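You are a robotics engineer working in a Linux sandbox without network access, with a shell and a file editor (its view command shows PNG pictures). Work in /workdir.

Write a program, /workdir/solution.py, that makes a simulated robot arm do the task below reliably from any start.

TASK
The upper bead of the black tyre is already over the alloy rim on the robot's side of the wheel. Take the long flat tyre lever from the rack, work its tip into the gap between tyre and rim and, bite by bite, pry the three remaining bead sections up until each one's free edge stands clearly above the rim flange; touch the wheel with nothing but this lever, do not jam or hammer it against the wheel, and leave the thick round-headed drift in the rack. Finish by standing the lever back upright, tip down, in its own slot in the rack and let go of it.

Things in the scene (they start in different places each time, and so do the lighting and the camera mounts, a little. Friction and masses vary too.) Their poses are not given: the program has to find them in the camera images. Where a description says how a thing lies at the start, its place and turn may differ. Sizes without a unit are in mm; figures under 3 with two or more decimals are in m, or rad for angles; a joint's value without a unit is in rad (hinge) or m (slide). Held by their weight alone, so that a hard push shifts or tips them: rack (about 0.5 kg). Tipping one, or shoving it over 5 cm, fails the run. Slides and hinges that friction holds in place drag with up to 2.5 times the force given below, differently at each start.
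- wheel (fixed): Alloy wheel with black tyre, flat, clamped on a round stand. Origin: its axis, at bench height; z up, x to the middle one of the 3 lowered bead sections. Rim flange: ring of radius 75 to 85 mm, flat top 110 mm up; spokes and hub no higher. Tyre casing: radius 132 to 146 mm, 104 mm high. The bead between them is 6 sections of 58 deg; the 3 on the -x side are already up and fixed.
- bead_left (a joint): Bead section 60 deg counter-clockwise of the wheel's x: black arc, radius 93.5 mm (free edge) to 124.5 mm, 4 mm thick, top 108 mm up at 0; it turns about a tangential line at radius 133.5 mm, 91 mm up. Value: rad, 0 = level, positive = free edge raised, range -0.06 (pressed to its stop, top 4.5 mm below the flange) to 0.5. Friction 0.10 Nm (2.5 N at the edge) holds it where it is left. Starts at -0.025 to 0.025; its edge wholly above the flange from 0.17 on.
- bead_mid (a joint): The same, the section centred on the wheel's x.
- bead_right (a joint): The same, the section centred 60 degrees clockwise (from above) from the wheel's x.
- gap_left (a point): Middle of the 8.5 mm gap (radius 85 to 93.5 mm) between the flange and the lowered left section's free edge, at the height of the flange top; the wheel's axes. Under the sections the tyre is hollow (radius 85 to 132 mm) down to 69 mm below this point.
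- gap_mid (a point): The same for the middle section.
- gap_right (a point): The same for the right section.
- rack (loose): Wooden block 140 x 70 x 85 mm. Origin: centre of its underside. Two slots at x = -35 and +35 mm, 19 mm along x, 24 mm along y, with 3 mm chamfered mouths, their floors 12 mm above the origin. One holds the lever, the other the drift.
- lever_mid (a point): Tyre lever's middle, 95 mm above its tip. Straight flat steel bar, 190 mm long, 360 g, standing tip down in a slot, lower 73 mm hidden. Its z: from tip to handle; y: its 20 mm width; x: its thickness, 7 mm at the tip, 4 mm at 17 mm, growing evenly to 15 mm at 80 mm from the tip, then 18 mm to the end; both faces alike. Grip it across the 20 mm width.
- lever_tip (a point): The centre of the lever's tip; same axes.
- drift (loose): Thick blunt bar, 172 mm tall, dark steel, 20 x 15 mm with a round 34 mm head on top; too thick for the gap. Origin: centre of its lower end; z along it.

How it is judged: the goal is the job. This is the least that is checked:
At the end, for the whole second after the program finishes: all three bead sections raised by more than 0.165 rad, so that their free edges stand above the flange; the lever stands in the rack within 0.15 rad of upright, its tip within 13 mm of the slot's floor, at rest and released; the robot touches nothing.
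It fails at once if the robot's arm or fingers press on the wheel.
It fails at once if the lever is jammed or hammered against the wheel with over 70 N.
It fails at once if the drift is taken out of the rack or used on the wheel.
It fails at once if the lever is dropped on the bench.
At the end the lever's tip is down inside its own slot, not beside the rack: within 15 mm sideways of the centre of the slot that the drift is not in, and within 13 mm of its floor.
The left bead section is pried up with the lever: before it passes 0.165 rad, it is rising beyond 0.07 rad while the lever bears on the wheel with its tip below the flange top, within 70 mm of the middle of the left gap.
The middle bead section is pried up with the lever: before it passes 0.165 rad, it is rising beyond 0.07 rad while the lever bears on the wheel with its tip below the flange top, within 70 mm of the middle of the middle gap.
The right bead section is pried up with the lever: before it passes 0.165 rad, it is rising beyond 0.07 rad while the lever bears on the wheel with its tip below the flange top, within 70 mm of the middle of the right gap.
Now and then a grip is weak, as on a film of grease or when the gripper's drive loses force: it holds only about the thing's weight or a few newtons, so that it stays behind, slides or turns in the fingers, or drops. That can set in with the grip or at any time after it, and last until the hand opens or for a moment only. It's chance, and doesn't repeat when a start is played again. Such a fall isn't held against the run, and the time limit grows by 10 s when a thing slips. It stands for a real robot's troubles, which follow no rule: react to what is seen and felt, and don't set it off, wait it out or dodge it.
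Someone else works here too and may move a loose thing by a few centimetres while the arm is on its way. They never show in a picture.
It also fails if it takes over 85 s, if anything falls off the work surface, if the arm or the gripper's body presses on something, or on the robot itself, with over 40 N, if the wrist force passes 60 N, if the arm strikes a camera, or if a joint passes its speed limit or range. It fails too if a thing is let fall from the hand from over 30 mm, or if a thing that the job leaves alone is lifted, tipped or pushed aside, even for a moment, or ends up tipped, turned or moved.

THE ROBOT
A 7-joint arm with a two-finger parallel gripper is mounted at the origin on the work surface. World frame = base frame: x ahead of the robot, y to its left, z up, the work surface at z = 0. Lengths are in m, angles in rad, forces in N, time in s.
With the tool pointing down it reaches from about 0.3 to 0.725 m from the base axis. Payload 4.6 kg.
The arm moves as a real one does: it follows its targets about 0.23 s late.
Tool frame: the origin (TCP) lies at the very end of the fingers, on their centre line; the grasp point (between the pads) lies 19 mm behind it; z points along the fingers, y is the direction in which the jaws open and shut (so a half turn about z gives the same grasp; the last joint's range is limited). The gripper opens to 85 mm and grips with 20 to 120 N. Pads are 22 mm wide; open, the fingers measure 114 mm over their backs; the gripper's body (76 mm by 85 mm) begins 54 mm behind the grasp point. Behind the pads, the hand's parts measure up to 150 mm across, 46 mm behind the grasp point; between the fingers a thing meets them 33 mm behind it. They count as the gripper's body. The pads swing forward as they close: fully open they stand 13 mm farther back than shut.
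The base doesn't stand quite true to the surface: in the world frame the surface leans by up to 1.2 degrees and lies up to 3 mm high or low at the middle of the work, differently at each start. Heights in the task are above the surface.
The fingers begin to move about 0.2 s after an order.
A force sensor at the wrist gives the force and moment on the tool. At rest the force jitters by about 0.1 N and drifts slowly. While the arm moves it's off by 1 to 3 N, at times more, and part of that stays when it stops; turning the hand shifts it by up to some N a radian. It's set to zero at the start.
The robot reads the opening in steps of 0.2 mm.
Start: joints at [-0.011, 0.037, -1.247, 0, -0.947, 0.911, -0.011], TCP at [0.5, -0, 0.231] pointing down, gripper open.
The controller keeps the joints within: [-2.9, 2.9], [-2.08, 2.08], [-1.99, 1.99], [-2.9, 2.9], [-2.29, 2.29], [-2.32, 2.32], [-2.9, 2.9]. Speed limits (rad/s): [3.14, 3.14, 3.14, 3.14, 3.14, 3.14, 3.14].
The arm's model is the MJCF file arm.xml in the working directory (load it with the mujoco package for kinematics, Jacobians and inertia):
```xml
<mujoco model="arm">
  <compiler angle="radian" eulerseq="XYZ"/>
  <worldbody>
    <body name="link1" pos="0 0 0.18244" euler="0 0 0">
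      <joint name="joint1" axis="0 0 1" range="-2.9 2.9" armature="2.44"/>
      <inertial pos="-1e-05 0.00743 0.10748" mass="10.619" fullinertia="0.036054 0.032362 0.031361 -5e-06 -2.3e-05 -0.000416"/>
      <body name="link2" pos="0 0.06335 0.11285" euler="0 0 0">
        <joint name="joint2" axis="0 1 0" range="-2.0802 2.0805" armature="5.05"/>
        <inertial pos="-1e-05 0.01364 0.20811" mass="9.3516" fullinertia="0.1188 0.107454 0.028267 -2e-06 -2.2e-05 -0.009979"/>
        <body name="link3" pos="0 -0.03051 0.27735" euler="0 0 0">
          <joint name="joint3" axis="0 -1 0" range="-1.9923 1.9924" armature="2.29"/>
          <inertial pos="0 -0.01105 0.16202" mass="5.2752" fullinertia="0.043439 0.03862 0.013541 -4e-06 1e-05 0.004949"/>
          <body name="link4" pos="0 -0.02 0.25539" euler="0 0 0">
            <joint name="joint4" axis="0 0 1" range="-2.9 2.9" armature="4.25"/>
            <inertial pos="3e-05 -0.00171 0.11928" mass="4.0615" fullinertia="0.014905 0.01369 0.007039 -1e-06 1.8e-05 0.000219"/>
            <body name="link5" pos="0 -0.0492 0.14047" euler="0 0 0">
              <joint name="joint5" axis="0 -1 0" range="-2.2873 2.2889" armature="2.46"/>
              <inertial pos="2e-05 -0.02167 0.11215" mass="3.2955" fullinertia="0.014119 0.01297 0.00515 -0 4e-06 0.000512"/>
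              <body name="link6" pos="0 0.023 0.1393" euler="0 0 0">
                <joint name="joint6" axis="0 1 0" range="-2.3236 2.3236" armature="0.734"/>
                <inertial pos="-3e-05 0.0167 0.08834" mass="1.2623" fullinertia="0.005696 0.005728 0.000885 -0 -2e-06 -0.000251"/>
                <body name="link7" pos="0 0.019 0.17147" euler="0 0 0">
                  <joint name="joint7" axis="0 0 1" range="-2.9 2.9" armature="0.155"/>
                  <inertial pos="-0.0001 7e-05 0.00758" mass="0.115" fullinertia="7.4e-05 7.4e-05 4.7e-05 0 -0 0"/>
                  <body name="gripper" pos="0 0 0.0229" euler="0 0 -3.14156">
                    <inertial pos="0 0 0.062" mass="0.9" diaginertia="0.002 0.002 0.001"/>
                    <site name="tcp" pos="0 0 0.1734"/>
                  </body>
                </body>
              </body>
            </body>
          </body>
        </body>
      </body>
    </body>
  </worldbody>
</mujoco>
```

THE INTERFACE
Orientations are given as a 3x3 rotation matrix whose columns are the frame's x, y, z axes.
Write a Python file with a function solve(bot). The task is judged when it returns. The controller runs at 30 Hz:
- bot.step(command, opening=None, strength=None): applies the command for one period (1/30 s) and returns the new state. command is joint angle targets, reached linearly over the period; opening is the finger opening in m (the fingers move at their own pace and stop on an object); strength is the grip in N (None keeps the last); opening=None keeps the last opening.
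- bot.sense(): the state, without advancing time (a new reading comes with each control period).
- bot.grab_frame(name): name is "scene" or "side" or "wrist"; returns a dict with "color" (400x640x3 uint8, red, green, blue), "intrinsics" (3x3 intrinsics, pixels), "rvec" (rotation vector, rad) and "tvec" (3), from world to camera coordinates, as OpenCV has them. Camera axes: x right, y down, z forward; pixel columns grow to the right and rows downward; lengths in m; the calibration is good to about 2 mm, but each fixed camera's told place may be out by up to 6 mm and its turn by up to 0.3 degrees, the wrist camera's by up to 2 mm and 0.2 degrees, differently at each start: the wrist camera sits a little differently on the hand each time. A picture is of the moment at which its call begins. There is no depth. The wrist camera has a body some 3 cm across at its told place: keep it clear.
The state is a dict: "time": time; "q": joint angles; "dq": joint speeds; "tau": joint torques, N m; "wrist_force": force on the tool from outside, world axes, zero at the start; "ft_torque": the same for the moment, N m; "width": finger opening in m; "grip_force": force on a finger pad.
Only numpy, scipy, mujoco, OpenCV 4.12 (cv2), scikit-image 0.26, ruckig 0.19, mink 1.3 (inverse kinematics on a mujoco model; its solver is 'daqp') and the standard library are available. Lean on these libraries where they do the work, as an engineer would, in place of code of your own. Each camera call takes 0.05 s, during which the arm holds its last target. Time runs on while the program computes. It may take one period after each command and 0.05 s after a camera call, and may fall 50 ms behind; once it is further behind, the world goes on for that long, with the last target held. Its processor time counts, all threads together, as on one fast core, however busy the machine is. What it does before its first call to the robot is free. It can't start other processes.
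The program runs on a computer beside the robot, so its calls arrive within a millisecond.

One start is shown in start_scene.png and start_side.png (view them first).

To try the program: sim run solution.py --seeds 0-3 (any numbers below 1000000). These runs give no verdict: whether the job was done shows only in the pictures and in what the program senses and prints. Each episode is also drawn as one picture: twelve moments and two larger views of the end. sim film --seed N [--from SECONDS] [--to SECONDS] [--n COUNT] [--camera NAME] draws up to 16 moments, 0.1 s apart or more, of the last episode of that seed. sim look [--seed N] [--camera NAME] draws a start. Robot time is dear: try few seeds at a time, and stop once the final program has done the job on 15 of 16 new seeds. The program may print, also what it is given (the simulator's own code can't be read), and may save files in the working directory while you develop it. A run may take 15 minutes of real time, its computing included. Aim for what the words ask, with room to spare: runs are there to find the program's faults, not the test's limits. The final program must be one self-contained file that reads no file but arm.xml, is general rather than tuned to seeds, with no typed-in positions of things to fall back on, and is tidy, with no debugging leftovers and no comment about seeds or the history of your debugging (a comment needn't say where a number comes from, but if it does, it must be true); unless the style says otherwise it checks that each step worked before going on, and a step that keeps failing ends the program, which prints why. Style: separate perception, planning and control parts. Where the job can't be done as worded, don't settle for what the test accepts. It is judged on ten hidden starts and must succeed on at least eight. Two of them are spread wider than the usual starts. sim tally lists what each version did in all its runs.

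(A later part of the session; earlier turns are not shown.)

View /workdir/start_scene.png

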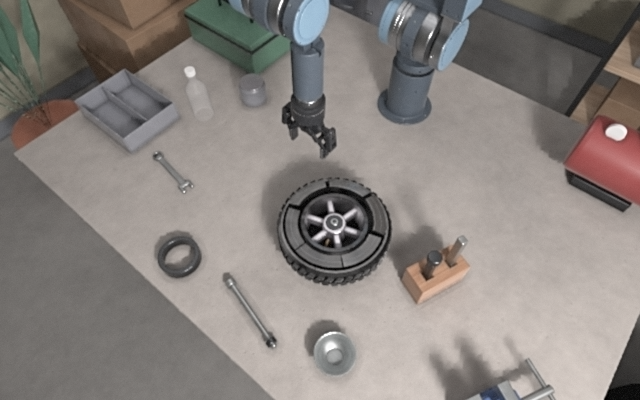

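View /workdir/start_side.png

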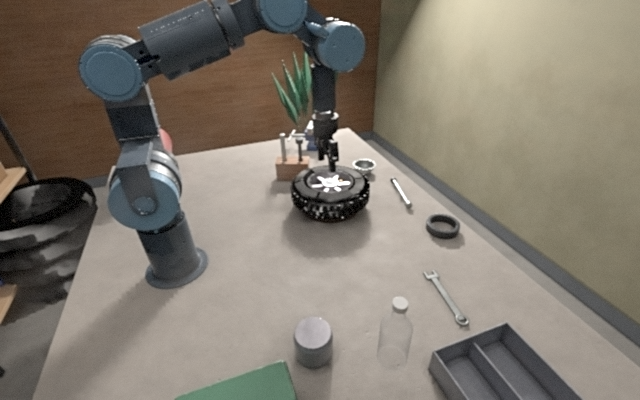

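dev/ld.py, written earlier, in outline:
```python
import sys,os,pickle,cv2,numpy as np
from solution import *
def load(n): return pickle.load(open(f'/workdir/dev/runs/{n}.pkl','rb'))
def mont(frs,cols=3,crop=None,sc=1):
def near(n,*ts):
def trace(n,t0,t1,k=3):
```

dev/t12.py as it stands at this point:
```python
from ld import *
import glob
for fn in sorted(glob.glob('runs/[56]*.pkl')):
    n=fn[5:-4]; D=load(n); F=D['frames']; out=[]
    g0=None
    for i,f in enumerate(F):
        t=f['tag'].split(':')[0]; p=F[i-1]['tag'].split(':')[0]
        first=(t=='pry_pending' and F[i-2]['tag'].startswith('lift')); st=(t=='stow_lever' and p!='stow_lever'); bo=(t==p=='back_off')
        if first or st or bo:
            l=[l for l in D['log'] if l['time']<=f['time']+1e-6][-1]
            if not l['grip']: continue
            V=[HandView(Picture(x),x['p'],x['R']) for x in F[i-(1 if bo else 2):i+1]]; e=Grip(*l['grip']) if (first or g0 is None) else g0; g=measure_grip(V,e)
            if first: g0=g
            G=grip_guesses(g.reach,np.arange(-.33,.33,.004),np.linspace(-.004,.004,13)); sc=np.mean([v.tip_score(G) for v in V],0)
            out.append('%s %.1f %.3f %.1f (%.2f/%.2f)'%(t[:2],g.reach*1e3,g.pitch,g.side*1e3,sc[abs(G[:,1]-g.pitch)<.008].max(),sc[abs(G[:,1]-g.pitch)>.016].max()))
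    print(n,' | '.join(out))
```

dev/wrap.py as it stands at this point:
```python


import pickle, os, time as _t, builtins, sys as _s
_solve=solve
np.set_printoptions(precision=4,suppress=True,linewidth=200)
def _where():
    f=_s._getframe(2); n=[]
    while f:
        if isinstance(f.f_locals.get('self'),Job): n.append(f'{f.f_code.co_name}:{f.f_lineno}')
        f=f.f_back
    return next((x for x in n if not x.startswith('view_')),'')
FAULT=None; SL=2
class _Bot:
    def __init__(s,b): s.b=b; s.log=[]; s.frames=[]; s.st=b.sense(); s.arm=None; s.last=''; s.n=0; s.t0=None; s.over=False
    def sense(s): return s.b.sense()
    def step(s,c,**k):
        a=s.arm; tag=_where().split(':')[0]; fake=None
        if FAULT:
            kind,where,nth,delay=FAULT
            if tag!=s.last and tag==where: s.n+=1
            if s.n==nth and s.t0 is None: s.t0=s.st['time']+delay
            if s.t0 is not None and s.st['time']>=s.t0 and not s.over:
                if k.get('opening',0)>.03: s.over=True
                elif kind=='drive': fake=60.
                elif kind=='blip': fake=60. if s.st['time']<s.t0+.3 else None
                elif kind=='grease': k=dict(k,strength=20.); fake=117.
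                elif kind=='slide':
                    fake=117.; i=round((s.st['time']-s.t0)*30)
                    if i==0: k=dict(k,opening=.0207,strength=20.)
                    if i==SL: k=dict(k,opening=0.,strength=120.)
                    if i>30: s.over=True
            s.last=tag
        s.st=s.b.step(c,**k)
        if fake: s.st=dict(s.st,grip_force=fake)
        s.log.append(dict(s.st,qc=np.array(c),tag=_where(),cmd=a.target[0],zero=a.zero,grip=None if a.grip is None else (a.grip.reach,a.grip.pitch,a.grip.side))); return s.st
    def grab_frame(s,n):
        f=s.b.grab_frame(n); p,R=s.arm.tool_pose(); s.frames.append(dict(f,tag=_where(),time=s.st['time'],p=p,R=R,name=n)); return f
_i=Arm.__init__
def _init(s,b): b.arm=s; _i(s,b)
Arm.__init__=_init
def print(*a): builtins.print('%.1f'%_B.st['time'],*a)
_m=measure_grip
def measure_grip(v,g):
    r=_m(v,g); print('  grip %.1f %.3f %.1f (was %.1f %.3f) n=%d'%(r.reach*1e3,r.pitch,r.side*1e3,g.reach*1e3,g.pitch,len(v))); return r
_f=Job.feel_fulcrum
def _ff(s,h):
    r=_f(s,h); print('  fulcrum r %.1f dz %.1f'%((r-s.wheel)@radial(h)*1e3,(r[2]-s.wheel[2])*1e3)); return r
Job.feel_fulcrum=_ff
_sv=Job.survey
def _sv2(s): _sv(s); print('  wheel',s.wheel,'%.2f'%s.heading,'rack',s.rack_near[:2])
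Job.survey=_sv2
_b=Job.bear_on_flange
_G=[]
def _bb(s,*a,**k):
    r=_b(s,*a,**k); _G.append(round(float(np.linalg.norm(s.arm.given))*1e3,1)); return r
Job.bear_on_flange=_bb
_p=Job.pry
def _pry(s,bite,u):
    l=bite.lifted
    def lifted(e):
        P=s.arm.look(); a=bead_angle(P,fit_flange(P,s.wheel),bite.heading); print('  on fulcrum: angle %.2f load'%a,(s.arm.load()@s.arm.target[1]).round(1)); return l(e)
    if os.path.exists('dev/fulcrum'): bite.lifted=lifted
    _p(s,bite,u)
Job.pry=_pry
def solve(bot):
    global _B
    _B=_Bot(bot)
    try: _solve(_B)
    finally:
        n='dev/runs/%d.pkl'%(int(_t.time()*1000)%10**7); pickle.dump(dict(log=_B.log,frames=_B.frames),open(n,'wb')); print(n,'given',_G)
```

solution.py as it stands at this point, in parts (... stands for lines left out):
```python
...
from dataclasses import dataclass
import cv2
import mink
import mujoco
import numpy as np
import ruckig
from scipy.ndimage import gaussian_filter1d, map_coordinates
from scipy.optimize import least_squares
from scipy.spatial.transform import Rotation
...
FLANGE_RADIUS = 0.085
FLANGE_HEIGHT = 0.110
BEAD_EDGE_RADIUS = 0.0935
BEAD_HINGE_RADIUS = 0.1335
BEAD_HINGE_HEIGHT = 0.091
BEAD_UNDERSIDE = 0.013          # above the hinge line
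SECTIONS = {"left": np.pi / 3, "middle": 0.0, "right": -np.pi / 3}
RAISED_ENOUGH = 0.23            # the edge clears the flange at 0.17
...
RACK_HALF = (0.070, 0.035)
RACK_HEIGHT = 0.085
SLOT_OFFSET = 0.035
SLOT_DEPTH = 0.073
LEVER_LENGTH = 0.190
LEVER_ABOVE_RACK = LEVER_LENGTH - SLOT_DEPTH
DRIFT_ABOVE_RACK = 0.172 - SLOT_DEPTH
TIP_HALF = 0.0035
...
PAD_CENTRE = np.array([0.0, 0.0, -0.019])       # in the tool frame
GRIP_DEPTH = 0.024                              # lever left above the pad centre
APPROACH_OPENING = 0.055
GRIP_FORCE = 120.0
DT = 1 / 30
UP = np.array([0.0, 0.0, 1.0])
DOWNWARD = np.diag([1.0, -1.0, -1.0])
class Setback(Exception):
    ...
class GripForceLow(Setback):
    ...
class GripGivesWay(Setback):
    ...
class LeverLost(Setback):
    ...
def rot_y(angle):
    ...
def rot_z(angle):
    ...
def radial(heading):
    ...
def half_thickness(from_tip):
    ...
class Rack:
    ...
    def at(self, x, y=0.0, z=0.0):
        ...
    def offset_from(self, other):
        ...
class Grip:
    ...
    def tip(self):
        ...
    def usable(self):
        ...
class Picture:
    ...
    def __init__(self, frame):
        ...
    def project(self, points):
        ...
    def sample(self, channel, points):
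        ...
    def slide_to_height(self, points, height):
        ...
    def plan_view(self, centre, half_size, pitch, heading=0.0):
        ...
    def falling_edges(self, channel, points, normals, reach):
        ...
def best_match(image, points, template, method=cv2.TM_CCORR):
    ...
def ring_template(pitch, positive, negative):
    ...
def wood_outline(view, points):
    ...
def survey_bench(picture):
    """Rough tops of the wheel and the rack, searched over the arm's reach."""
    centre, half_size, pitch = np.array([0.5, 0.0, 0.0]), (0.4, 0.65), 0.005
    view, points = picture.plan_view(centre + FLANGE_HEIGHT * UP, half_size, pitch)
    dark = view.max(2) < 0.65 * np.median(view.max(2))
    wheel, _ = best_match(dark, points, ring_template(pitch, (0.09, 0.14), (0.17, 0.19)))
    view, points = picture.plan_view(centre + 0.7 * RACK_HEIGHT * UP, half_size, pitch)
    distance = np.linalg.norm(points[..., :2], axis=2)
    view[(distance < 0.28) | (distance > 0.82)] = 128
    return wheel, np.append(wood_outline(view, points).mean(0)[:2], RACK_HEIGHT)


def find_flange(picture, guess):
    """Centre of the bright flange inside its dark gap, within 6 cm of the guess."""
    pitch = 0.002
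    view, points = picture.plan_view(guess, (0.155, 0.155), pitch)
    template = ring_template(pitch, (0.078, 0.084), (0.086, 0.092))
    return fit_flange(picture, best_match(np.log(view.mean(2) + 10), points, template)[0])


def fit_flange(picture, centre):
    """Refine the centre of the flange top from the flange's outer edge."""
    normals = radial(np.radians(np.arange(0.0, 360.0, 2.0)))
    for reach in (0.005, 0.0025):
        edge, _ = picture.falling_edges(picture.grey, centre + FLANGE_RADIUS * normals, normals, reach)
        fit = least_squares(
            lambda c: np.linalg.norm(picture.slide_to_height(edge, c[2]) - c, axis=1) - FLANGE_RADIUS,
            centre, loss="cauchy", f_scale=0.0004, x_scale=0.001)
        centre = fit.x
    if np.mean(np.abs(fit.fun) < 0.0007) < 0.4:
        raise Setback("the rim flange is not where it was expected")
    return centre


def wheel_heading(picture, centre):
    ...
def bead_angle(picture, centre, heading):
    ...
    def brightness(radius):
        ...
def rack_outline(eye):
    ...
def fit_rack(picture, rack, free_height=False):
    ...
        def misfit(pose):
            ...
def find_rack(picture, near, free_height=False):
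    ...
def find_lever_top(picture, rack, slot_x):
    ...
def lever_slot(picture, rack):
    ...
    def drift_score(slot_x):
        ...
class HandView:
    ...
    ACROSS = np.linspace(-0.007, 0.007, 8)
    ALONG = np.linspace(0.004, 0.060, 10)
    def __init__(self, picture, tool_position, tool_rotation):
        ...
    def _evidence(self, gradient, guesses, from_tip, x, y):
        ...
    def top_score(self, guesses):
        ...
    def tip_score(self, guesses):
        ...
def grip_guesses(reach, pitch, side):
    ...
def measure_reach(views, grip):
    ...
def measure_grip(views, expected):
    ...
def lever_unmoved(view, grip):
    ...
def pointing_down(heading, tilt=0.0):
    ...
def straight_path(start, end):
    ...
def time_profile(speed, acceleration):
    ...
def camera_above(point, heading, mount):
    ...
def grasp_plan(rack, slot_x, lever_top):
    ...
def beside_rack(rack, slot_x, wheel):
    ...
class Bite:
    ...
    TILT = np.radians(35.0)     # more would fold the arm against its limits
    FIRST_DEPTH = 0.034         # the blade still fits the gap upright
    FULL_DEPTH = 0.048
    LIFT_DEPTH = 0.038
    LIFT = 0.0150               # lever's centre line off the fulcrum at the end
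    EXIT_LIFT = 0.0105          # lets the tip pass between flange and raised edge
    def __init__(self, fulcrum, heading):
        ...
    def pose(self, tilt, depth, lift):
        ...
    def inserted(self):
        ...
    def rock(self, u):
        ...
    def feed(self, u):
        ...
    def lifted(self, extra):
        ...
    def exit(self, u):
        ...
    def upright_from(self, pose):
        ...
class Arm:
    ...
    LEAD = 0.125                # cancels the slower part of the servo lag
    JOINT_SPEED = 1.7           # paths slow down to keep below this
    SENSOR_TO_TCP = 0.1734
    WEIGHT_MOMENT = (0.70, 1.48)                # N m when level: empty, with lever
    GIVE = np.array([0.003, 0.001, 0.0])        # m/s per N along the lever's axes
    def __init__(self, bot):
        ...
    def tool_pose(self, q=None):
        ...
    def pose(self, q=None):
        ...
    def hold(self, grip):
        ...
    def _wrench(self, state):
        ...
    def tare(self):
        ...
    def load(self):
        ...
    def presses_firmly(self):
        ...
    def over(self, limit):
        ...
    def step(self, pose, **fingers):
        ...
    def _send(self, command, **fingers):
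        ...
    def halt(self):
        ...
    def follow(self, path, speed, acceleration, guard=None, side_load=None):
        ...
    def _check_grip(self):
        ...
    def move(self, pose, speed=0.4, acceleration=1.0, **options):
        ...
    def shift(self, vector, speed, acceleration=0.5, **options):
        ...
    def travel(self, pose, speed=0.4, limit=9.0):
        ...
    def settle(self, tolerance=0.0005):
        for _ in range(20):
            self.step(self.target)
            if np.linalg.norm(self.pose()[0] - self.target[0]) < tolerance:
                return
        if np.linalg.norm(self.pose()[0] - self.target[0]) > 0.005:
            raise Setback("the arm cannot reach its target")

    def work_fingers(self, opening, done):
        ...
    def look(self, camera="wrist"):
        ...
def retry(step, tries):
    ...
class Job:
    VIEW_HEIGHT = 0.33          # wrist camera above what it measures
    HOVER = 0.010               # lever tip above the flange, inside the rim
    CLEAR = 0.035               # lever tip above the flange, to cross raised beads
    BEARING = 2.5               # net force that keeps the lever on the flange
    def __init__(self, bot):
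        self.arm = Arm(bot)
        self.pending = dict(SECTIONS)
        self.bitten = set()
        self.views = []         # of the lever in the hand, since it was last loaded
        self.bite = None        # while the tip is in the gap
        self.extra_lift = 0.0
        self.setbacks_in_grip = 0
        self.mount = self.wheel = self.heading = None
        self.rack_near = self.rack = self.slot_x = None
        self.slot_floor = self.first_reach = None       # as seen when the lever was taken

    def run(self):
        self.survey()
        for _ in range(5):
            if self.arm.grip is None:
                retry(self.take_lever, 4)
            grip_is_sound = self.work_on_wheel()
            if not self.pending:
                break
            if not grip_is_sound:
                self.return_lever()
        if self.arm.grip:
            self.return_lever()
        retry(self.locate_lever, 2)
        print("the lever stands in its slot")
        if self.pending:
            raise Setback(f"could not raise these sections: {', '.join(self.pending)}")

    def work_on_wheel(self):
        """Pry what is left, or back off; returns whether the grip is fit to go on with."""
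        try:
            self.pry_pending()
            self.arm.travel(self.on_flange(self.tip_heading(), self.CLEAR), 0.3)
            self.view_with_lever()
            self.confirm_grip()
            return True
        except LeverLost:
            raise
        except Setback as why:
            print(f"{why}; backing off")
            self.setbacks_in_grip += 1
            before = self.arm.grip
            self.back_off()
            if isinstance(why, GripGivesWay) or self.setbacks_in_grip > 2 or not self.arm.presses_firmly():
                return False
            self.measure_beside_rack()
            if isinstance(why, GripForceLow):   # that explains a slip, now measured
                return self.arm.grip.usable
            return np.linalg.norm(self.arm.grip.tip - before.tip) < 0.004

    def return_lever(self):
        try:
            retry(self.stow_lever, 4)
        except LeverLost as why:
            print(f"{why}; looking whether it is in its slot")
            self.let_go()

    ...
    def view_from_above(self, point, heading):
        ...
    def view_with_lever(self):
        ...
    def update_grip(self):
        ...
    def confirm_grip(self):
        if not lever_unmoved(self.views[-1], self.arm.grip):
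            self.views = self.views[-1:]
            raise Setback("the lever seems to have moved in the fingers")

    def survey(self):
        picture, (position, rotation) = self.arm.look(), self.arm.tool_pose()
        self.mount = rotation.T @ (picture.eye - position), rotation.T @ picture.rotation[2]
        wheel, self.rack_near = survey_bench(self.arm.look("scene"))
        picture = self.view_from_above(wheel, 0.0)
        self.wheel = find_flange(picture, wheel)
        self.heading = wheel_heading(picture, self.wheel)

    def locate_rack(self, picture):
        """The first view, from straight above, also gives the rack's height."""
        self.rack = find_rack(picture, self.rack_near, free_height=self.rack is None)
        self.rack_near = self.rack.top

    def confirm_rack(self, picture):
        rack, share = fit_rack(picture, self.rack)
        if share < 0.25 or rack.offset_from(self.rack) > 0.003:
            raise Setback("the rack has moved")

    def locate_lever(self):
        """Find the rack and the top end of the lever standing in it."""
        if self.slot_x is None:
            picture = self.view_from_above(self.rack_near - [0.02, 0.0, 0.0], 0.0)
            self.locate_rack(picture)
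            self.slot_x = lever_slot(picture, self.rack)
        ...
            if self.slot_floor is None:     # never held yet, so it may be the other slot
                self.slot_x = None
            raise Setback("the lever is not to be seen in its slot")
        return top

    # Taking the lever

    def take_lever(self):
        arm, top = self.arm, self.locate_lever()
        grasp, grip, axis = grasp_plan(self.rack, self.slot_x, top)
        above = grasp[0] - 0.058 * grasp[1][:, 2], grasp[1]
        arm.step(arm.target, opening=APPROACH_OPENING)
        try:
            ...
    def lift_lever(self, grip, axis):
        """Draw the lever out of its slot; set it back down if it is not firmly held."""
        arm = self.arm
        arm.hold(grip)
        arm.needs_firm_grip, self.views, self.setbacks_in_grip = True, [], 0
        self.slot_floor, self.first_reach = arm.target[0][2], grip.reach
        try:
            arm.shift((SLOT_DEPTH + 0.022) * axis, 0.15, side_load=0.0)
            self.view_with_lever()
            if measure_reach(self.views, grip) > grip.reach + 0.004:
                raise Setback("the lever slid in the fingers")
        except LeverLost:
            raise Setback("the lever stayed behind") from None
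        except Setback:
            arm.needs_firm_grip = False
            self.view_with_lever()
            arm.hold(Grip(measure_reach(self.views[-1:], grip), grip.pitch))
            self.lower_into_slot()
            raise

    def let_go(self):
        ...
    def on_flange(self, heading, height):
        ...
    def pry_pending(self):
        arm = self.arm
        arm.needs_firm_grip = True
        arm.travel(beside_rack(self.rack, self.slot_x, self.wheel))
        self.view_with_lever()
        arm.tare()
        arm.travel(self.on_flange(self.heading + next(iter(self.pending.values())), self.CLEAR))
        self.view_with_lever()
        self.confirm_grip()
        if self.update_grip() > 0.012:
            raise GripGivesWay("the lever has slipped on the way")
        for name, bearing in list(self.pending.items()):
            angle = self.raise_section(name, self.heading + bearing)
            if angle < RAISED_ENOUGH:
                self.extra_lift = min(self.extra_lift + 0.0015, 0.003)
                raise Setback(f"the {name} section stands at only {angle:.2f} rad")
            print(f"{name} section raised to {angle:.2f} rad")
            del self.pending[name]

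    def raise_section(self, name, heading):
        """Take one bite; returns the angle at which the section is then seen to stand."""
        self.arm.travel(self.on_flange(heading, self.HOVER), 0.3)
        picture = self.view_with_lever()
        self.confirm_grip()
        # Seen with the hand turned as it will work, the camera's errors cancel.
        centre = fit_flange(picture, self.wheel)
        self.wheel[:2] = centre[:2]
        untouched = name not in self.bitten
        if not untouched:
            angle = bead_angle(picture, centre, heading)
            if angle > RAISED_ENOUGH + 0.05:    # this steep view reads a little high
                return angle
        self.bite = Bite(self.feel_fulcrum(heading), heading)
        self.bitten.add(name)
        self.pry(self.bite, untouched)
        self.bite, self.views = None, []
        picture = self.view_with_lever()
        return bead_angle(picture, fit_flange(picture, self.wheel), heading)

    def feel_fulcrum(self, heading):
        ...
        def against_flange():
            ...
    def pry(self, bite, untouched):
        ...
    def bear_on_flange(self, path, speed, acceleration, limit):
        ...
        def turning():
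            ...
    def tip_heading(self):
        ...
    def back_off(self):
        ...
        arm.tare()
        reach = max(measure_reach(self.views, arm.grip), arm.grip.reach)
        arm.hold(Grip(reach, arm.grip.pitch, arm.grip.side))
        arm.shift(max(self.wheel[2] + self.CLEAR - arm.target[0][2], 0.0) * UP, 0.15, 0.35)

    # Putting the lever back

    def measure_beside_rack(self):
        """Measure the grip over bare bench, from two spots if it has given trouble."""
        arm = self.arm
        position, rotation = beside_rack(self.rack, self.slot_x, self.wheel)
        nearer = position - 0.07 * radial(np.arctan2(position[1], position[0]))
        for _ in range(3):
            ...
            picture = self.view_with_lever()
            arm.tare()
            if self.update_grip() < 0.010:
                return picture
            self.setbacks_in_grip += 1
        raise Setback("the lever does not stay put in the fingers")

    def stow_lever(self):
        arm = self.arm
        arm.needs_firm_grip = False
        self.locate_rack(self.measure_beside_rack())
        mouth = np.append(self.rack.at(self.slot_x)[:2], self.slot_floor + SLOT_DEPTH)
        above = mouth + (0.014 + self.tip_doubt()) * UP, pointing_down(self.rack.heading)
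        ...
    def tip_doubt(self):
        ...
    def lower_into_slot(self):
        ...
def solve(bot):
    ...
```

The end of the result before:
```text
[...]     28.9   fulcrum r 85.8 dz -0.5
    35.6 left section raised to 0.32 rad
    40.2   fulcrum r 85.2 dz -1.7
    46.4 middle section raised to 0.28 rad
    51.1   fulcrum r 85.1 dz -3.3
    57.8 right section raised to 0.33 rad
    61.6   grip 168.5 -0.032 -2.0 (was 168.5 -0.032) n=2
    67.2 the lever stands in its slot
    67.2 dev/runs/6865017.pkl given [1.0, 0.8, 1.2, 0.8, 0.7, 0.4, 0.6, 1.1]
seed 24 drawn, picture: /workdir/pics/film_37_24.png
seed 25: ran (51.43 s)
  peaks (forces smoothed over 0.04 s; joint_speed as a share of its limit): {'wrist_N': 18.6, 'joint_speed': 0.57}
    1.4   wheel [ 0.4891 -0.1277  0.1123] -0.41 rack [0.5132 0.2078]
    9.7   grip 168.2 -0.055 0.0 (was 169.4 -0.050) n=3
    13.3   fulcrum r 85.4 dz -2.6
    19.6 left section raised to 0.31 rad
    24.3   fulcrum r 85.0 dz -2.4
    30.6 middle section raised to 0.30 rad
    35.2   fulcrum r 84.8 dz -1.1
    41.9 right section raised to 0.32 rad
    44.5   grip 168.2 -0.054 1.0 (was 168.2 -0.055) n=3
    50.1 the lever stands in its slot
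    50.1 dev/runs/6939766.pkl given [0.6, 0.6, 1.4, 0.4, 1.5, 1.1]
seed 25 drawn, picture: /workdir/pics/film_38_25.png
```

```bash
cd /workdir; python - <<'E'
s=open('solution.py').read()
def rep(a,b,n=1):
    global s
    assert s.count(a)==n,(s.count(a),a); s=s.replace(a,b)
rep('''        if not lever_unmoved(self.views[-1], self.arm.grip):
            self.views = self.views[-1:]
''','''        """Raise one doubt per grip; the measuring that follows it is the better judge."""
        if not self.grip_doubted and not lever_unmoved(self.views[-1], self.arm.grip):
            self.grip_doubted = True
''')
rep("        self.setbacks_in_grip = 0\n","        self.setbacks_in_grip, self.grip_doubted = 0, False\n")
rep("arm.needs_firm_grip, self.views, self.setbacks_in_grip = True, [], 0","arm.needs_firm_grip = True\n        self.views, self.setbacks_in_grip, self.grip_doubted = [], 0, False")
rep('''        self.rack = find_rack(picture, self.rack_near, free_height=self.rack is None)
        self.rack_near = self.rack.top
''','''        rack = find_rack(picture, self.rack_near, free_height=self.rack is None)
        if self.rack:           # keep the same end as +x
            rack.heading -= np.pi * round((rack.heading - self.rack.heading) / np.pi)
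        self.rack, self.rack_near = rack, rack.top
''')
rep("offset_from(self.rack) > 0.003","offset_from(self.rack) > 0.004")
open('solution.py','w').write(s)
E
cd dev; cat > t14.py <<'E'
from ld import *
import glob,solution,collections
st=collections.defaultdict(list)
for fn in sorted(glob.glob('runs/[56]*.pkl')):
    D=load(fn[5:-4]); F=D['frames']; w,r=survey_bench(Picture(F[1])); P=Picture(F[2]); W=find_flange(P,w); h=wheel_heading(P,W); rack=None; pt=''
    st['coarse wheel mm'].append(np.linalg.norm((w-W)[:2])*1e3)
    for f in F[3:]:
        t=f['tag'].split(':')[0]; P=Picture(f)
        try:
            if t=='locate_lever':
                first=rack is None; rack=find_rack(P,r if first else rack.top,first); st['share above'].append(fit_rack(P,rack)[1])
                if first: st['coarse rack mm'].append(np.linalg.norm((r-rack.top)[:2])*1e3)
            elif t=='take_lever' or (t=='stow_lever' and pt in('stow_lever','measure_beside_rack')):
                q,sh=fit_rack(P,rack); st['share '+t].append(sh); st['offset '+t].append(q.offset_from(rack)*1e3)
            elif t in('stow_lever','measure_beside_rack'):
                try: rack=find_rack(P,rack.top); st['share beside'].append(fit_rack(P,rack)[1])
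                except Setback as e: print(fn,f['time'],t,e)
            elif t=='raise_section':
                c=fit_flange(P,W); n=radial(np.radians(np.arange(0,360,2.))); e,_=P.falling_edges(P.grey,c+.085*n,n,.0025); st['flange inl'].append(np.mean(abs(np.linalg.norm(e-c,axis=1)-.085)<.0007))
        except Setback as e: print(fn,f['time'],t,e)
        pt=t
for k,v in st.items(): print(k,len(v),np.percentile(v,[0,5,50,95,100]))
E
python t14.py
cat > t15.py <<'E'
from ld import *
os.chdir('/workdir')
class B:
    def __init__(s): s.q=np.array([-0.011,0.037,-1.247,0,-0.947,0.911,-0.011]); s.x=s.q.copy(); s.t=0; s.vm=0; s.Q=[]
    def sense(s): return dict(q=s.q.copy(),wrist_force=np.zeros(3),ft_torque=np.zeros(3),width=.0186,grip_force=117)
    def step(s,c,**k):
        q0=s.q.copy()
        for _ in range(10): s.x+=(c-s.x)*DT/10/.127; s.q+=(s.x-s.q)*DT/10/.064
        s.vm=max(s.vm,abs(s.q-q0).max()/DT); s.t+=DT; s.Q.append(np.r_[s.q]); s.cm=max(getattr(s,'cm',0),(abs(c)-_m.jnt_range[:,1]).max()) if 1 else 0; return s.sense()
from ld import _m
for W,wy,R,ry_ in [((.40,0),0,(.40,.33),.6),((.43,-.2),-.9,(.33,.2),-.7),((.43,.05),.7,(.62,.36),.5),((.63,0),0,(.60,.39),.5),((.60,-.2),-.9,(.66,.28),-.3),((.45,-.25),0,(.3,.45),0),((.66,0),0,(.64,.42),.5)]:
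  for pitch in(-.06,.02):
    b=B(); a=Arm(b); errs=[]
    def go(f,*x,**k):
        f(*x,**k)
        for _ in range(12): a.step(a.target)
        errs.append(np.linalg.norm(a.pose()[0]-a.target[0])*1e3)
    W3=np.r_[W,.115]; rack=Rack(np.r_[R,.092],ry_); sx=.035 if np.hypot(*R)>.5 else -.035; mount=(np.array([.0803,-.0093,-.1431]),np.array([-.312,0,.95]))
    go(a.move,camera_above(W3+.33*UP,0,mount)); go(a.move,camera_above(rack.at(sx)+.33*UP,ry_,mount))
    g,grip,ax=grasp_plan(rack,sx,rack.at(sx+.009,0,.117)); go(a.move,g); a.hold(grip); go(a.shift,.095*ax,.15); go(a.move,beside_rack(rack,sx,W3)); a.hold(Grip(.168,pitch))
    for h in wy+np.array([1,0,-1])*np.pi/3:
        go(a.move,(W3+.081*radial(h)+.047*UP,pointing_down(h))); bite=Bite(W3+.085*radial(h),h); go(a.move,bite.inserted()); go(a.follow,bite.rock,.85,2); go(a.follow,bite.feed,1,12); go(a.follow,bite.exit,1.4,6)
    go(a.move,beside_rack(rack,sx,W3)); Q=np.array(b.Q)
    print(W,wy,R,pitch,'v %.2f'%b.vm,'cmd over %.2f'%b.cm,'margin %.2f'%(_m.jnt_range[:,1]-abs(Q)).min(),'q3max %.2f'%Q[:,2].max(),{i:round(float(e),1) for i,e in enumerate(errs) if e>.5})
E
python t15.py
```

```text
coarse wheel mm 27 [12.211 16.59  33.995 44.514 46.184]
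share above 89 [0.5   0.571 0.643 0.786 0.952]
coarse rack mm 27 [10.772 12.599 17.714 37.43  57.52 ]
share take_lever 76 [0.5   0.565 0.762 0.869 0.976]
offset take_lever 76 [0.134 0.207 0.66  1.144 1.325]
share beside 47 [0.5   0.626 0.81  0.857 0.864]
share stow_lever 31 [0.5   0.5   0.738 0.786 0.786]
offset stow_lever 31 [0.131 0.213 0.554 0.842 1.044]
flange inl 39 [0.433 0.493 0.644 0.757 0.772]
(0.4, 0) 0 (0.4, 0.33) -0.06 v 1.86 cmd over 0.00 margin 0.06 q3max -1.10 {}
(0.4, 0) 0 (0.4, 0.33) 0.02 v 1.85 cmd over 0.00 margin 0.11 q3max -1.05 {}
(0.43, -0.2) -0.9 (0.33, 0.2) -0.06 v 1.85 cmd over 0.00 margin 0.21 q3max -1.10 {}
(0.43, -0.2) -0.9 (0.33, 0.2) 0.02 v 1.83 cmd over 0.00 margin 0.29 q3max -1.04 {}
(0.43, 0.05) 0.7 (0.62, 0.36) -0.06 v 1.86 cmd over 0.00 margin 0.12 q3max 0.00 {3: 5.2, 4: 2.7, 20: 2.7}
(0.43, 0.05) 0.7 (0.62, 0.36) 0.02 v 1.95 cmd over 0.00 margin 0.21 q3max 0.00 {3: 5.2, 4: 2.7, 20: 8.8}
(0.63, 0) 0 (0.6, 0.39) -0.06 v 1.89 cmd over 0.00 margin 0.36 q3max -0.04 {3: 5.1, 4: 1.8, 20: 1.7}
(0.63, 0) 0 (0.6, 0.39) 0.02 v 1.96 cmd over 0.00 margin 0.30 q3max 0.00 {3: 5.1, 4: 1.8, 10: 0.8, 20: 7.7}
(0.6, -0.2) -0.9 (0.66, 0.28) -0.06 v 1.84 cmd over 0.00 margin 0.39 q3max -0.06 {3: 3.1}
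(0.6, -0.2) -0.9 (0.66, 0.28) 0.02 v 1.81 cmd over 0.00 margin 0.32 q3max -0.06 {3: 3.1}
(0.45, -0.25) 0 (0.3, 0.45) -0.06 v 1.83 cmd over 0.00 margin 0.30 q3max -1.02 {}
(0.45, -0.25) 0 (0.3, 0.45) 0.02 v 1.81 cmd over 0.00 margin 0.37 q3max -0.95 {}
(0.66, 0) 0 (0.64, 0.42) -0.06 v 2.01 cmd over 0.00 margin 0.37 q3max 0.00 {2: 12.5, 3: 8.2, 4: 11.6, 10: 1.3, 20: 11.5}
(0.66, 0) 0 (0.64, 0.42) 0.02 v 2.09 cmd over 0.00 margin 0.32 q3max 0.02 {2: 12.5, 3: 8.2, 4: 11.6, 10: 7.4, 11: 0.8, 20: 16.9}
```

```bash
cd /workdir; python - <<'E'
s=open('solution.py').read()
def rep(a,b,n=1):
    global s
    assert s.count(a)==n,(s.count(a),a); s=s.replace(a,b)
rep("picture.plan_view(centre + FLANGE_HEIGHT * UP, half_size, pitch)","picture.plan_view(centre + 0.65 * FLANGE_HEIGHT * UP, half_size, pitch)")
rep('''    return wheel, np.append(wood_outline(view, points).mean(0)[:2], RACK_HEIGHT)''','''    rack = wood_outline(view, points).mean(0)
    return np.append(wheel[:2], FLANGE_HEIGHT), np.append(rack[:2], RACK_HEIGHT)''')
rep('''    """Rough tops of the wheel and the rack, searched over the arm's reach."""''','''    """Rough tops of the wheel and the rack, searched over the arm's reach.

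    Their sides show too, so each is sought in a plane part of the way up it.
    """''')
rep('''    return fit_flange(picture, best_match(np.log(view.mean(2) + 10), points, template)[0])
''','''    centre, share = fit_flange(picture, best_match(np.log(view.mean(2) + 10), points, template)[0])
    if share < 0.55:
        raise Setback("no rim flange in the picture")
    return centre
''')
rep('"""Refine the centre of the flange top from the flange\'s outer edge."""','"""Refine the flange top\'s centre on its outer edge; also returns the share of edge found."""')
rep('''    if np.mean(np.abs(fit.fun) < 0.0007) < 0.4:
        raise Setback("the rim flange is not where it was expected")
    return centre
''','''    return centre, np.mean(np.abs(fit.fun) < 0.0007)
''')
rep("centre = fit_flange(picture, self.wheel)\n","centre = self.flange_in(picture)\n")
rep("bead_angle(picture, fit_flange(picture, self.wheel), heading)","bead_angle(picture, self.flange_in(picture), heading)")
rep('''    def locate_rack(self, picture):''','''    def flange_in(self, picture):
        """The flange as this picture places it, unless the hand hides too much of it."""
        centre, share = fit_flange(picture, self.wheel)
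        return centre if share > 0.35 and np.linalg.norm(centre - self.wheel) < 0.008 else self.wheel

    def locate_rack(self, picture):''')
rep("self.target[0]) > 0.005:","self.target[0]) > 0.02:")
open('solution.py','w').write(s)
w=open('dev/wrap.py').read().replace("fit_flange(P,s.wheel)","s.flange_in(P)"); open('dev/wrap.py','w').write(w)
E
cd dev; python -c "
from ld import *
import glob
e=[]
for fn in sorted(glob.glob('runs/[56]*.pkl')):
    F=load(fn[5:-4])['frames']; w,r=survey_bench(Picture(F[1])); P=Picture(F[2]); W=find_flange(P,w); e.append([*(w-W)[:2]*1e3,fit_flange(P,W)[1]])
print(np.percentile(e,[0,50,100],axis=0))"; cd ..; python -m pyflakes solution.py 2>/dev/null; awk 'length>110' solution.py; sed -n '1,/^def retry/p' solution.py | sed -n '395,700p'
```

```bash
cd /workdir; sim run solution.py --seeds 1000-1007 | grep -v -e printed
```

```text
[[-12.692 -14.596   0.961]
 [  6.118  -2.802   1.   ]
 [ 17.692   3.582   1.   ]]
            picture.falling_edges(warmth, rack.top + (points - np.outer(d, UP)) @ turn.T, normals @ turn.T, reach)
# --------------------------------------------------------------------------
# Planning
# --------------------------------------------------------------------------

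def pointing_down(heading, tilt=0.0):
    """Orientation with z down and x at the heading; tilt swings z towards x."""
    return rot_z(heading) @ rot_y(-tilt) @ DOWNWARD


def straight_path(start, end):
    """Path from 0 to 1 between two poses, and its length (turning counts too)."""
    (p0, r0), (p1, r1) = start, end
    turn = Rotation.from_matrix(r0.T @ r1).as_rotvec()
    length = max(np.linalg.norm(p1 - p0), 0.22 * np.linalg.norm(turn), 1e-5)
    return lambda u: (p0 + u * (p1 - p0), r0 @ Rotation.from_rotvec(u * turn).as_matrix()), length


def time_profile(speed, acceleration):
    """Jerk-limited timing of a path from 0 to 1."""
    request, trajectory = ruckig.InputParameter(1), ruckig.Trajectory(1)
    request.current_position, request.target_position = [0.0], [1.0]
    request.max_velocity, request.max_acceleration = [speed], [acceleration]
    request.max_jerk = [8 * acceleration]
    ruckig.Ruckig(1).calculate(request, trajectory)
    return trajectory


def camera_above(point, heading, mount):
    """Tool pose that has the wrist camera look straight down from a point."""
    offset, axis = mount
    rotation = pointing_down(heading, np.arctan2(-axis[0], axis[2]))
    return point - rotation @ offset, rotation


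def grasp_plan(rack, slot_x, lever_top):
    """Tool pose on the lever's handle, the grip that gives, and the lever's axis.

    The lever leans on the mouth of its slot.  The hand follows that lean only
    when it is towards the robot, since the other way would cost reach.
    """
    overhang = (lever_top - rack.at(slot_x)) @ radial(rack.heading)
    lean = (overhang - np.clip(overhang, -0.0026, 0.0026)) / LEVER_ABOVE_RACK
    axis = -pointing_down(rack.heading, -lean)[:, 2]
    hand_tilt = max(-lean, 0.0)
    rotation = pointing_down(rack.heading, hand_tilt)
    position = lever_top - GRIP_DEPTH * axis - rotation @ PAD_CENTRE
    return (position, rotation), Grip(pitch=-lean - hand_tilt), axis


def beside_rack(rack, slot_x, wheel):
    """Lever pose over bare bench between rack and wheel, with the rack in view."""
    side = np.sign((wheel - rack.top) @ radial(rack.heading + np.pi / 2))
    return rack.at(slot_x, 0.072 * side, 0.060), pointing_down(rack.heading)


class Bite:
    """Lever poses for one section, about the flange's outer corner as fulcrum."""
    TILT = np.radians(35.0)     # more would fold the arm against its limits
    FIRST_DEPTH = 0.034         # the blade still fits the gap upright
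    FULL_DEPTH = 0.048
    LIFT_DEPTH = 0.038
    LIFT = 0.0150               # lever's centre line off the fulcrum at the end
    EXIT_LIFT = 0.0105          # lets the tip pass between flange and raised edge

    def __init__(self, fulcrum, heading):
        self.fulcrum, self.heading = fulcrum, heading

    def pose(self, tilt, depth, lift):
        rotation = pointing_down(self.heading, tilt)
        return self.fulcrum + rotation @ [lift, 0.0, depth], rotation

    def inserted(self):
        return self.pose(0.0, self.FIRST_DEPTH, TIP_HALF + 0.0003)

    def rock(self, u):
        """Swing the handle over the hub, bearing on the flange."""
        return self.pose(u * self.TILT, self.FIRST_DEPTH, TIP_HALF + 0.0003 * max(1 - 4 * u, 0))

    def feed(self, u):
        """Slide the thickening blade in over the fulcrum."""
        depth = self.FIRST_DEPTH + u * (self.FULL_DEPTH - self.FIRST_DEPTH)
        return self.pose(self.TILT, depth, half_thickness(depth))

    def lifted(self, extra):
        return self.pose(self.TILT, self.LIFT_DEPTH, self.LIFT + extra)

    def exit(self, u):
        """Ease off the bead, then draw the lever out along its length."""
        lift = self.EXIT_LIFT + (self.LIFT - self.EXIT_LIFT) * max(1 - 2 * u, 0)
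        return self.pose(self.TILT, self.LIFT_DEPTH - u * (self.LIFT_DEPTH + 0.010), lift)

    def upright_from(self, pose):
        """The pose in which a lever caught mid-bite stands upright and loose in the gap."""
        depth = (pose[0] - self.fulcrum) @ pose[1][:, 2]
        return self.pose(0.0, min(depth, self.FIRST_DEPTH), TIP_HALF + 0.0012)


# --------------------------------------------------------------------------
# Control
# --------------------------------------------------------------------------

class Arm:
    """Moves the working point: the TCP, or the lever's tip while it is held."""
    LEAD = 0.125                # cancels the slower part of the servo lag
    JOINT_SPEED = 1.7           # paths slow down to keep below this
    SENSOR_TO_TCP = 0.1734
    WEIGHT_MOMENT = (0.70, 1.48)                # N m when level: empty, with lever
    GIVE = np.array([0.003, 0.001, 0.0])        # m/s per N along the lever's axes

    def __init__(self, bot):
        self.bot = bot
        model = mujoco.MjModel.from_xml_path("arm.xml")
        self.model, self.data = model, mujoco.MjData(model)
        self.configuration = mink.Configuration(model)
        self.pose_task = mink.FrameTask("tcp", "site", position_cost=1.0, orientation_cost=0.3)
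        self.posture_task = mink.PostureTask(model, 2e-3 * np.array([1, 1, 2.4, 1, 1, 0.8, 0.3]))
        self.limits = [mink.ConfigurationLimit(model, min_distance_from_limits=0.06),
                       mink.VelocityLimit(model, {f"joint{i}": 1.15 for i in range(1, 8)})]
        self.state = bot.sense()
        self.q = np.array(self.state["q"])
        self.posture_task.set_target(self.q)
        self.joint_speed = 0.0
        self.given = np.zeros(3)
        self.needs_firm_grip = False
        self.recent = [self.state]
        self.hold(None)
        self.tare()

    # Kinematics

    def tool_pose(self, q=None):
        self.data.qpos[:] = self.state["q"] if q is None else q
        mujoco.mj_kinematics(self.model, self.data)
        return self.data.site_xpos[0].copy(), self.data.site_xmat[0].reshape(3, 3).copy()

    def pose(self, q=None):
        position, rotation = self.tool_pose(q)
        return position + rotation @ self.offset, rotation @ self.turn

    def hold(self, grip):
        """Make the tip of the lever in this grip (None: the TCP) the working point."""
        self.grip = grip
        self.offset, self.turn = (grip.tip, rot_y(grip.pitch)) if grip else (np.zeros(3), np.eye(3))
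        self.target = self.pose(self.q)

    # Force

    def _wrench(self, state):
        axis = self.tool_pose(state["q"])[1][:, 2]
        weight = self.WEIGHT_MOMENT[self.grip is not None] * np.cross(UP, axis)
        return np.array([state["wrist_force"], state["ft_torque"] - weight])

    def tare(self):
        self.zero = np.mean([self._wrench(state) for state in self.recent], axis=0)

    def load(self):
        """Force on the working point; sideways from the moment, which drifts less."""
        force, moment = self._wrench(self.state) - self.zero
        axis = self.tool_pose()[1][:, 2]
        return np.cross(moment, axis) / (self.SENSOR_TO_TCP + self.offset[2]) + axis * (axis @ force)

    def presses_firmly(self):
        return max(state["grip_force"] for state in self.recent[-2:]) > 0.75 * GRIP_FORCE

    def over(self, limit):
        """A guard that stops a move when the load passes the limit."""
        return lambda: np.linalg.norm(self.load()) > limit

    # Motion

    def step(self, pose, **fingers):
        position, rotation = self.target = pose
        rotation = rotation @ self.turn.T
        self.pose_task.set_target(mink.SE3.from_rotation_and_translation(
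            mink.SO3.from_matrix(rotation), position - rotation @ self.offset))
        self.configuration.update(self.q)
        for _ in range(2):
            velocity = mink.solve_ik(self.configuration, [self.pose_task, self.posture_task], DT,
                                     "daqp", damping=2e-5, limits=self.limits)
            self.configuration.integrate_inplace(velocity, DT)
        q = self.configuration.q
        velocity = (q - self.q) / DT
        self.q, self.joint_speed = q, np.abs(velocity).max()
        self._send(q + self.LEAD * velocity, **fingers)

    def _send(self, command, **fingers):
        self.state = self.bot.step(command, **fingers)
        self.recent = self.recent[-3:] + [self.state]

    def halt(self):
        """Stop where the arm is now, pulling back the motion still on its way."""
        here = np.array(self.state["q"])
        lag = here - self.q
        recoil = lag * min(2.0, 0.01 / max(np.abs(lag).max(), 1e-9))
        self.q, self.target = here, self.pose()
        self._send(here + recoil)

    def follow(self, path, speed, acceleration, guard=None, side_load=None):
        """Run a path from 0 to 1; returns False if the guard stopped it.

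        With a side_load the lever gives way sideways so as to keep that force on
        its face; self.given is how far it has done so.
        """
        profile = time_profile(speed, acceleration)
        clock, pace, self.given = 0.0, 1.0, np.zeros(3)
        while clock < profile.duration:
            pace = np.clip(pace * self.JOINT_SPEED / max(self.joint_speed, 1e-3), 0.25, min(1.0, pace + 0.1))
            clock = min(clock + pace * DT, profile.duration)
            position, rotation = path(profile.at_time(clock)[0][0])
            if side_load is not None:
                excess = rotation.T @ self.load() - [side_load, 0.0, 0.0]
                excess = np.clip(excess - np.clip(excess, -0.5, 0.5), -5.0, 5.0)
                self.given += rotation @ (self.GIVE * excess) * DT
            self.step((position + self.given, rotation))
            self._check_grip()
            if guard and guard():
                self.halt()
                return False
        return True

    def _check_grip(self):
        if self.grip and self.state["width"] < 0.012:
            self.halt()
            raise LeverLost("the lever has left the fingers")
        if self.needs_firm_grip and not self.presses_firmly():
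            self.needs_firm_grip = False
            self.halt()
            raise GripForceLow("the fingers have lost force")

    def move(self, pose, speed=0.4, acceleration=1.0, **options):
        path, length = straight_path(self.target, pose)
        return self.follow(path, speed / length, acceleration / length, **options)

    def shift(self, vector, speed, acceleration=0.5, **options):
        return self.move((self.target[0] + vector, self.target[1]), speed, acceleration, **options)

    def travel(self, pose, speed=0.4, limit=9.0):
        """A move through free air, which must not touch anything."""
        if not self.move(pose, speed, guard=self.over(limit)):
            raise Setback("touched something on the way")

    def settle(self, tolerance=0.0005):
        for _ in range(20):
            self.step(self.target)
            if np.linalg.norm(self.pose()[0] - self.target[0]) < tolerance:
                return
        if np.linalg.norm(self.pose()[0] - self.target[0]) > 0.02:
            raise Setback("the arm cannot reach its target")

    def work_fingers(self, opening, done):
        """Order an opening and wait for done(state); returns whether that came."""
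        for _ in range(45):
            self.step(self.target, opening=opening, strength=GRIP_FORCE)
            if done(self.state):
                return True
        return False

    def look(self, camera="wrist"):
        return Picture(self.bot.grab_frame(camera))


# --------------------------------------------------------------------------
# The job
# --------------------------------------------------------------------------

def retry(step, tries):
```

```text
seed 1000: ran (50.1 s)
  peaks (forces smoothed over 0.04 s; joint_speed as a share of its limit): {'wrist_N': 16.83, 'joint_speed': 0.56}
    left section raised to 0.34 rad
    middle section raised to 0.34 rad
    right section raised to 0.33 rad
    the lever stands in its slot
seed 1001: ran (68.88 s)
  peaks (forces smoothed over 0.04 s; joint_speed as a share of its limit): {'wrist_N': 15.21, 'joint_speed': 0.59}
    the lever stopped short of the slot's floor; trying again
    the fingers have lost force; backing off
    left section raised to 0.32 rad
    middle section raised to 0.30 rad
    right section raised to 0.36 rad
    the lever stands in its slot
seed 1002: ran (51.33 s)
  peaks (forces smoothed over 0.04 s; joint_speed as a share of its limit): {'wrist_N': 17.58, 'joint_speed': 0.57}
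    left section raised to 0.33 rad
    middle section raised to 0.30 rad
    right section raised to 0.33 rad
    the lever stands in its slot
seed 1003: ran (51.97 s)
  peaks (forces smoothed over 0.04 s; joint_speed as a share of its limit): {'wrist_N': 16.75, 'joint_speed': 0.56}
    left section raised to 0.33 rad
    middle section raised to 0.34 rad
    right section raised to 0.31 rad
    the lever stands in its slot
seed 1004: ran (51.9 s)
  peaks (forces smoothed over 0.04 s; joint_speed as a share of its limit): {'wrist_N': 14.78, 'joint_speed': 0.59}
    left section raised to 0.34 rad
    middle section raised to 0.36 rad
    right section raised to 0.33 rad
    the lever stands in its slot
seed 1005: ran (50.1 s)
  peaks (forces smoothed over 0.04 s; joint_speed as a share of its limit): {'wrist_N': 20.23, 'joint_speed': 0.56}
    left section raised to 0.28 rad
    middle section raised to 0.27 rad
    right section raised to 0.28 rad
    the lever stands in its slot
seed 1006: ran (51.6 s)
  peaks (forces smoothed over 0.04 s; joint_speed as a share of its limit): {'wrist_N': 17.74, 'joint_speed': 0.55}
    left section raised to 0.35 rad
    middle section raised to 0.35 rad
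    right section raised to 0.32 rad
    the lever stands in its slot
seed 1007: ran (52.43 s)
  peaks (forces smoothed over 0.04 s; joint_speed as a share of its limit): {'wrist_N': 14.71, 'joint_speed': 0.56}
    left section raised to 0.34 rad
    middle section raised to 0.34 rad
    right section raised to 0.32 rad
    the lever stands in its slot
seed 1000 drawn, picture: /workdir/pics/film_46_1000.png
seed 1001 drawn, picture: /workdir/pics/film_46_1001.png
seed 1002 drawn, picture: /workdir/pics/film_46_1002.png
seed 1003 drawn, picture: /workdir/pics/film_46_1003.png
seed 1004 drawn, picture: /workdir/pics/film_46_1004.png
seed 1005 drawn, picture: /workdir/pics/film_46_1005.png
seed 1006 drawn, picture: /workdir/pics/film_46_1006.png
seed 1007 drawn, picture: /workdir/pics/film_46_1007.png
8 run
```

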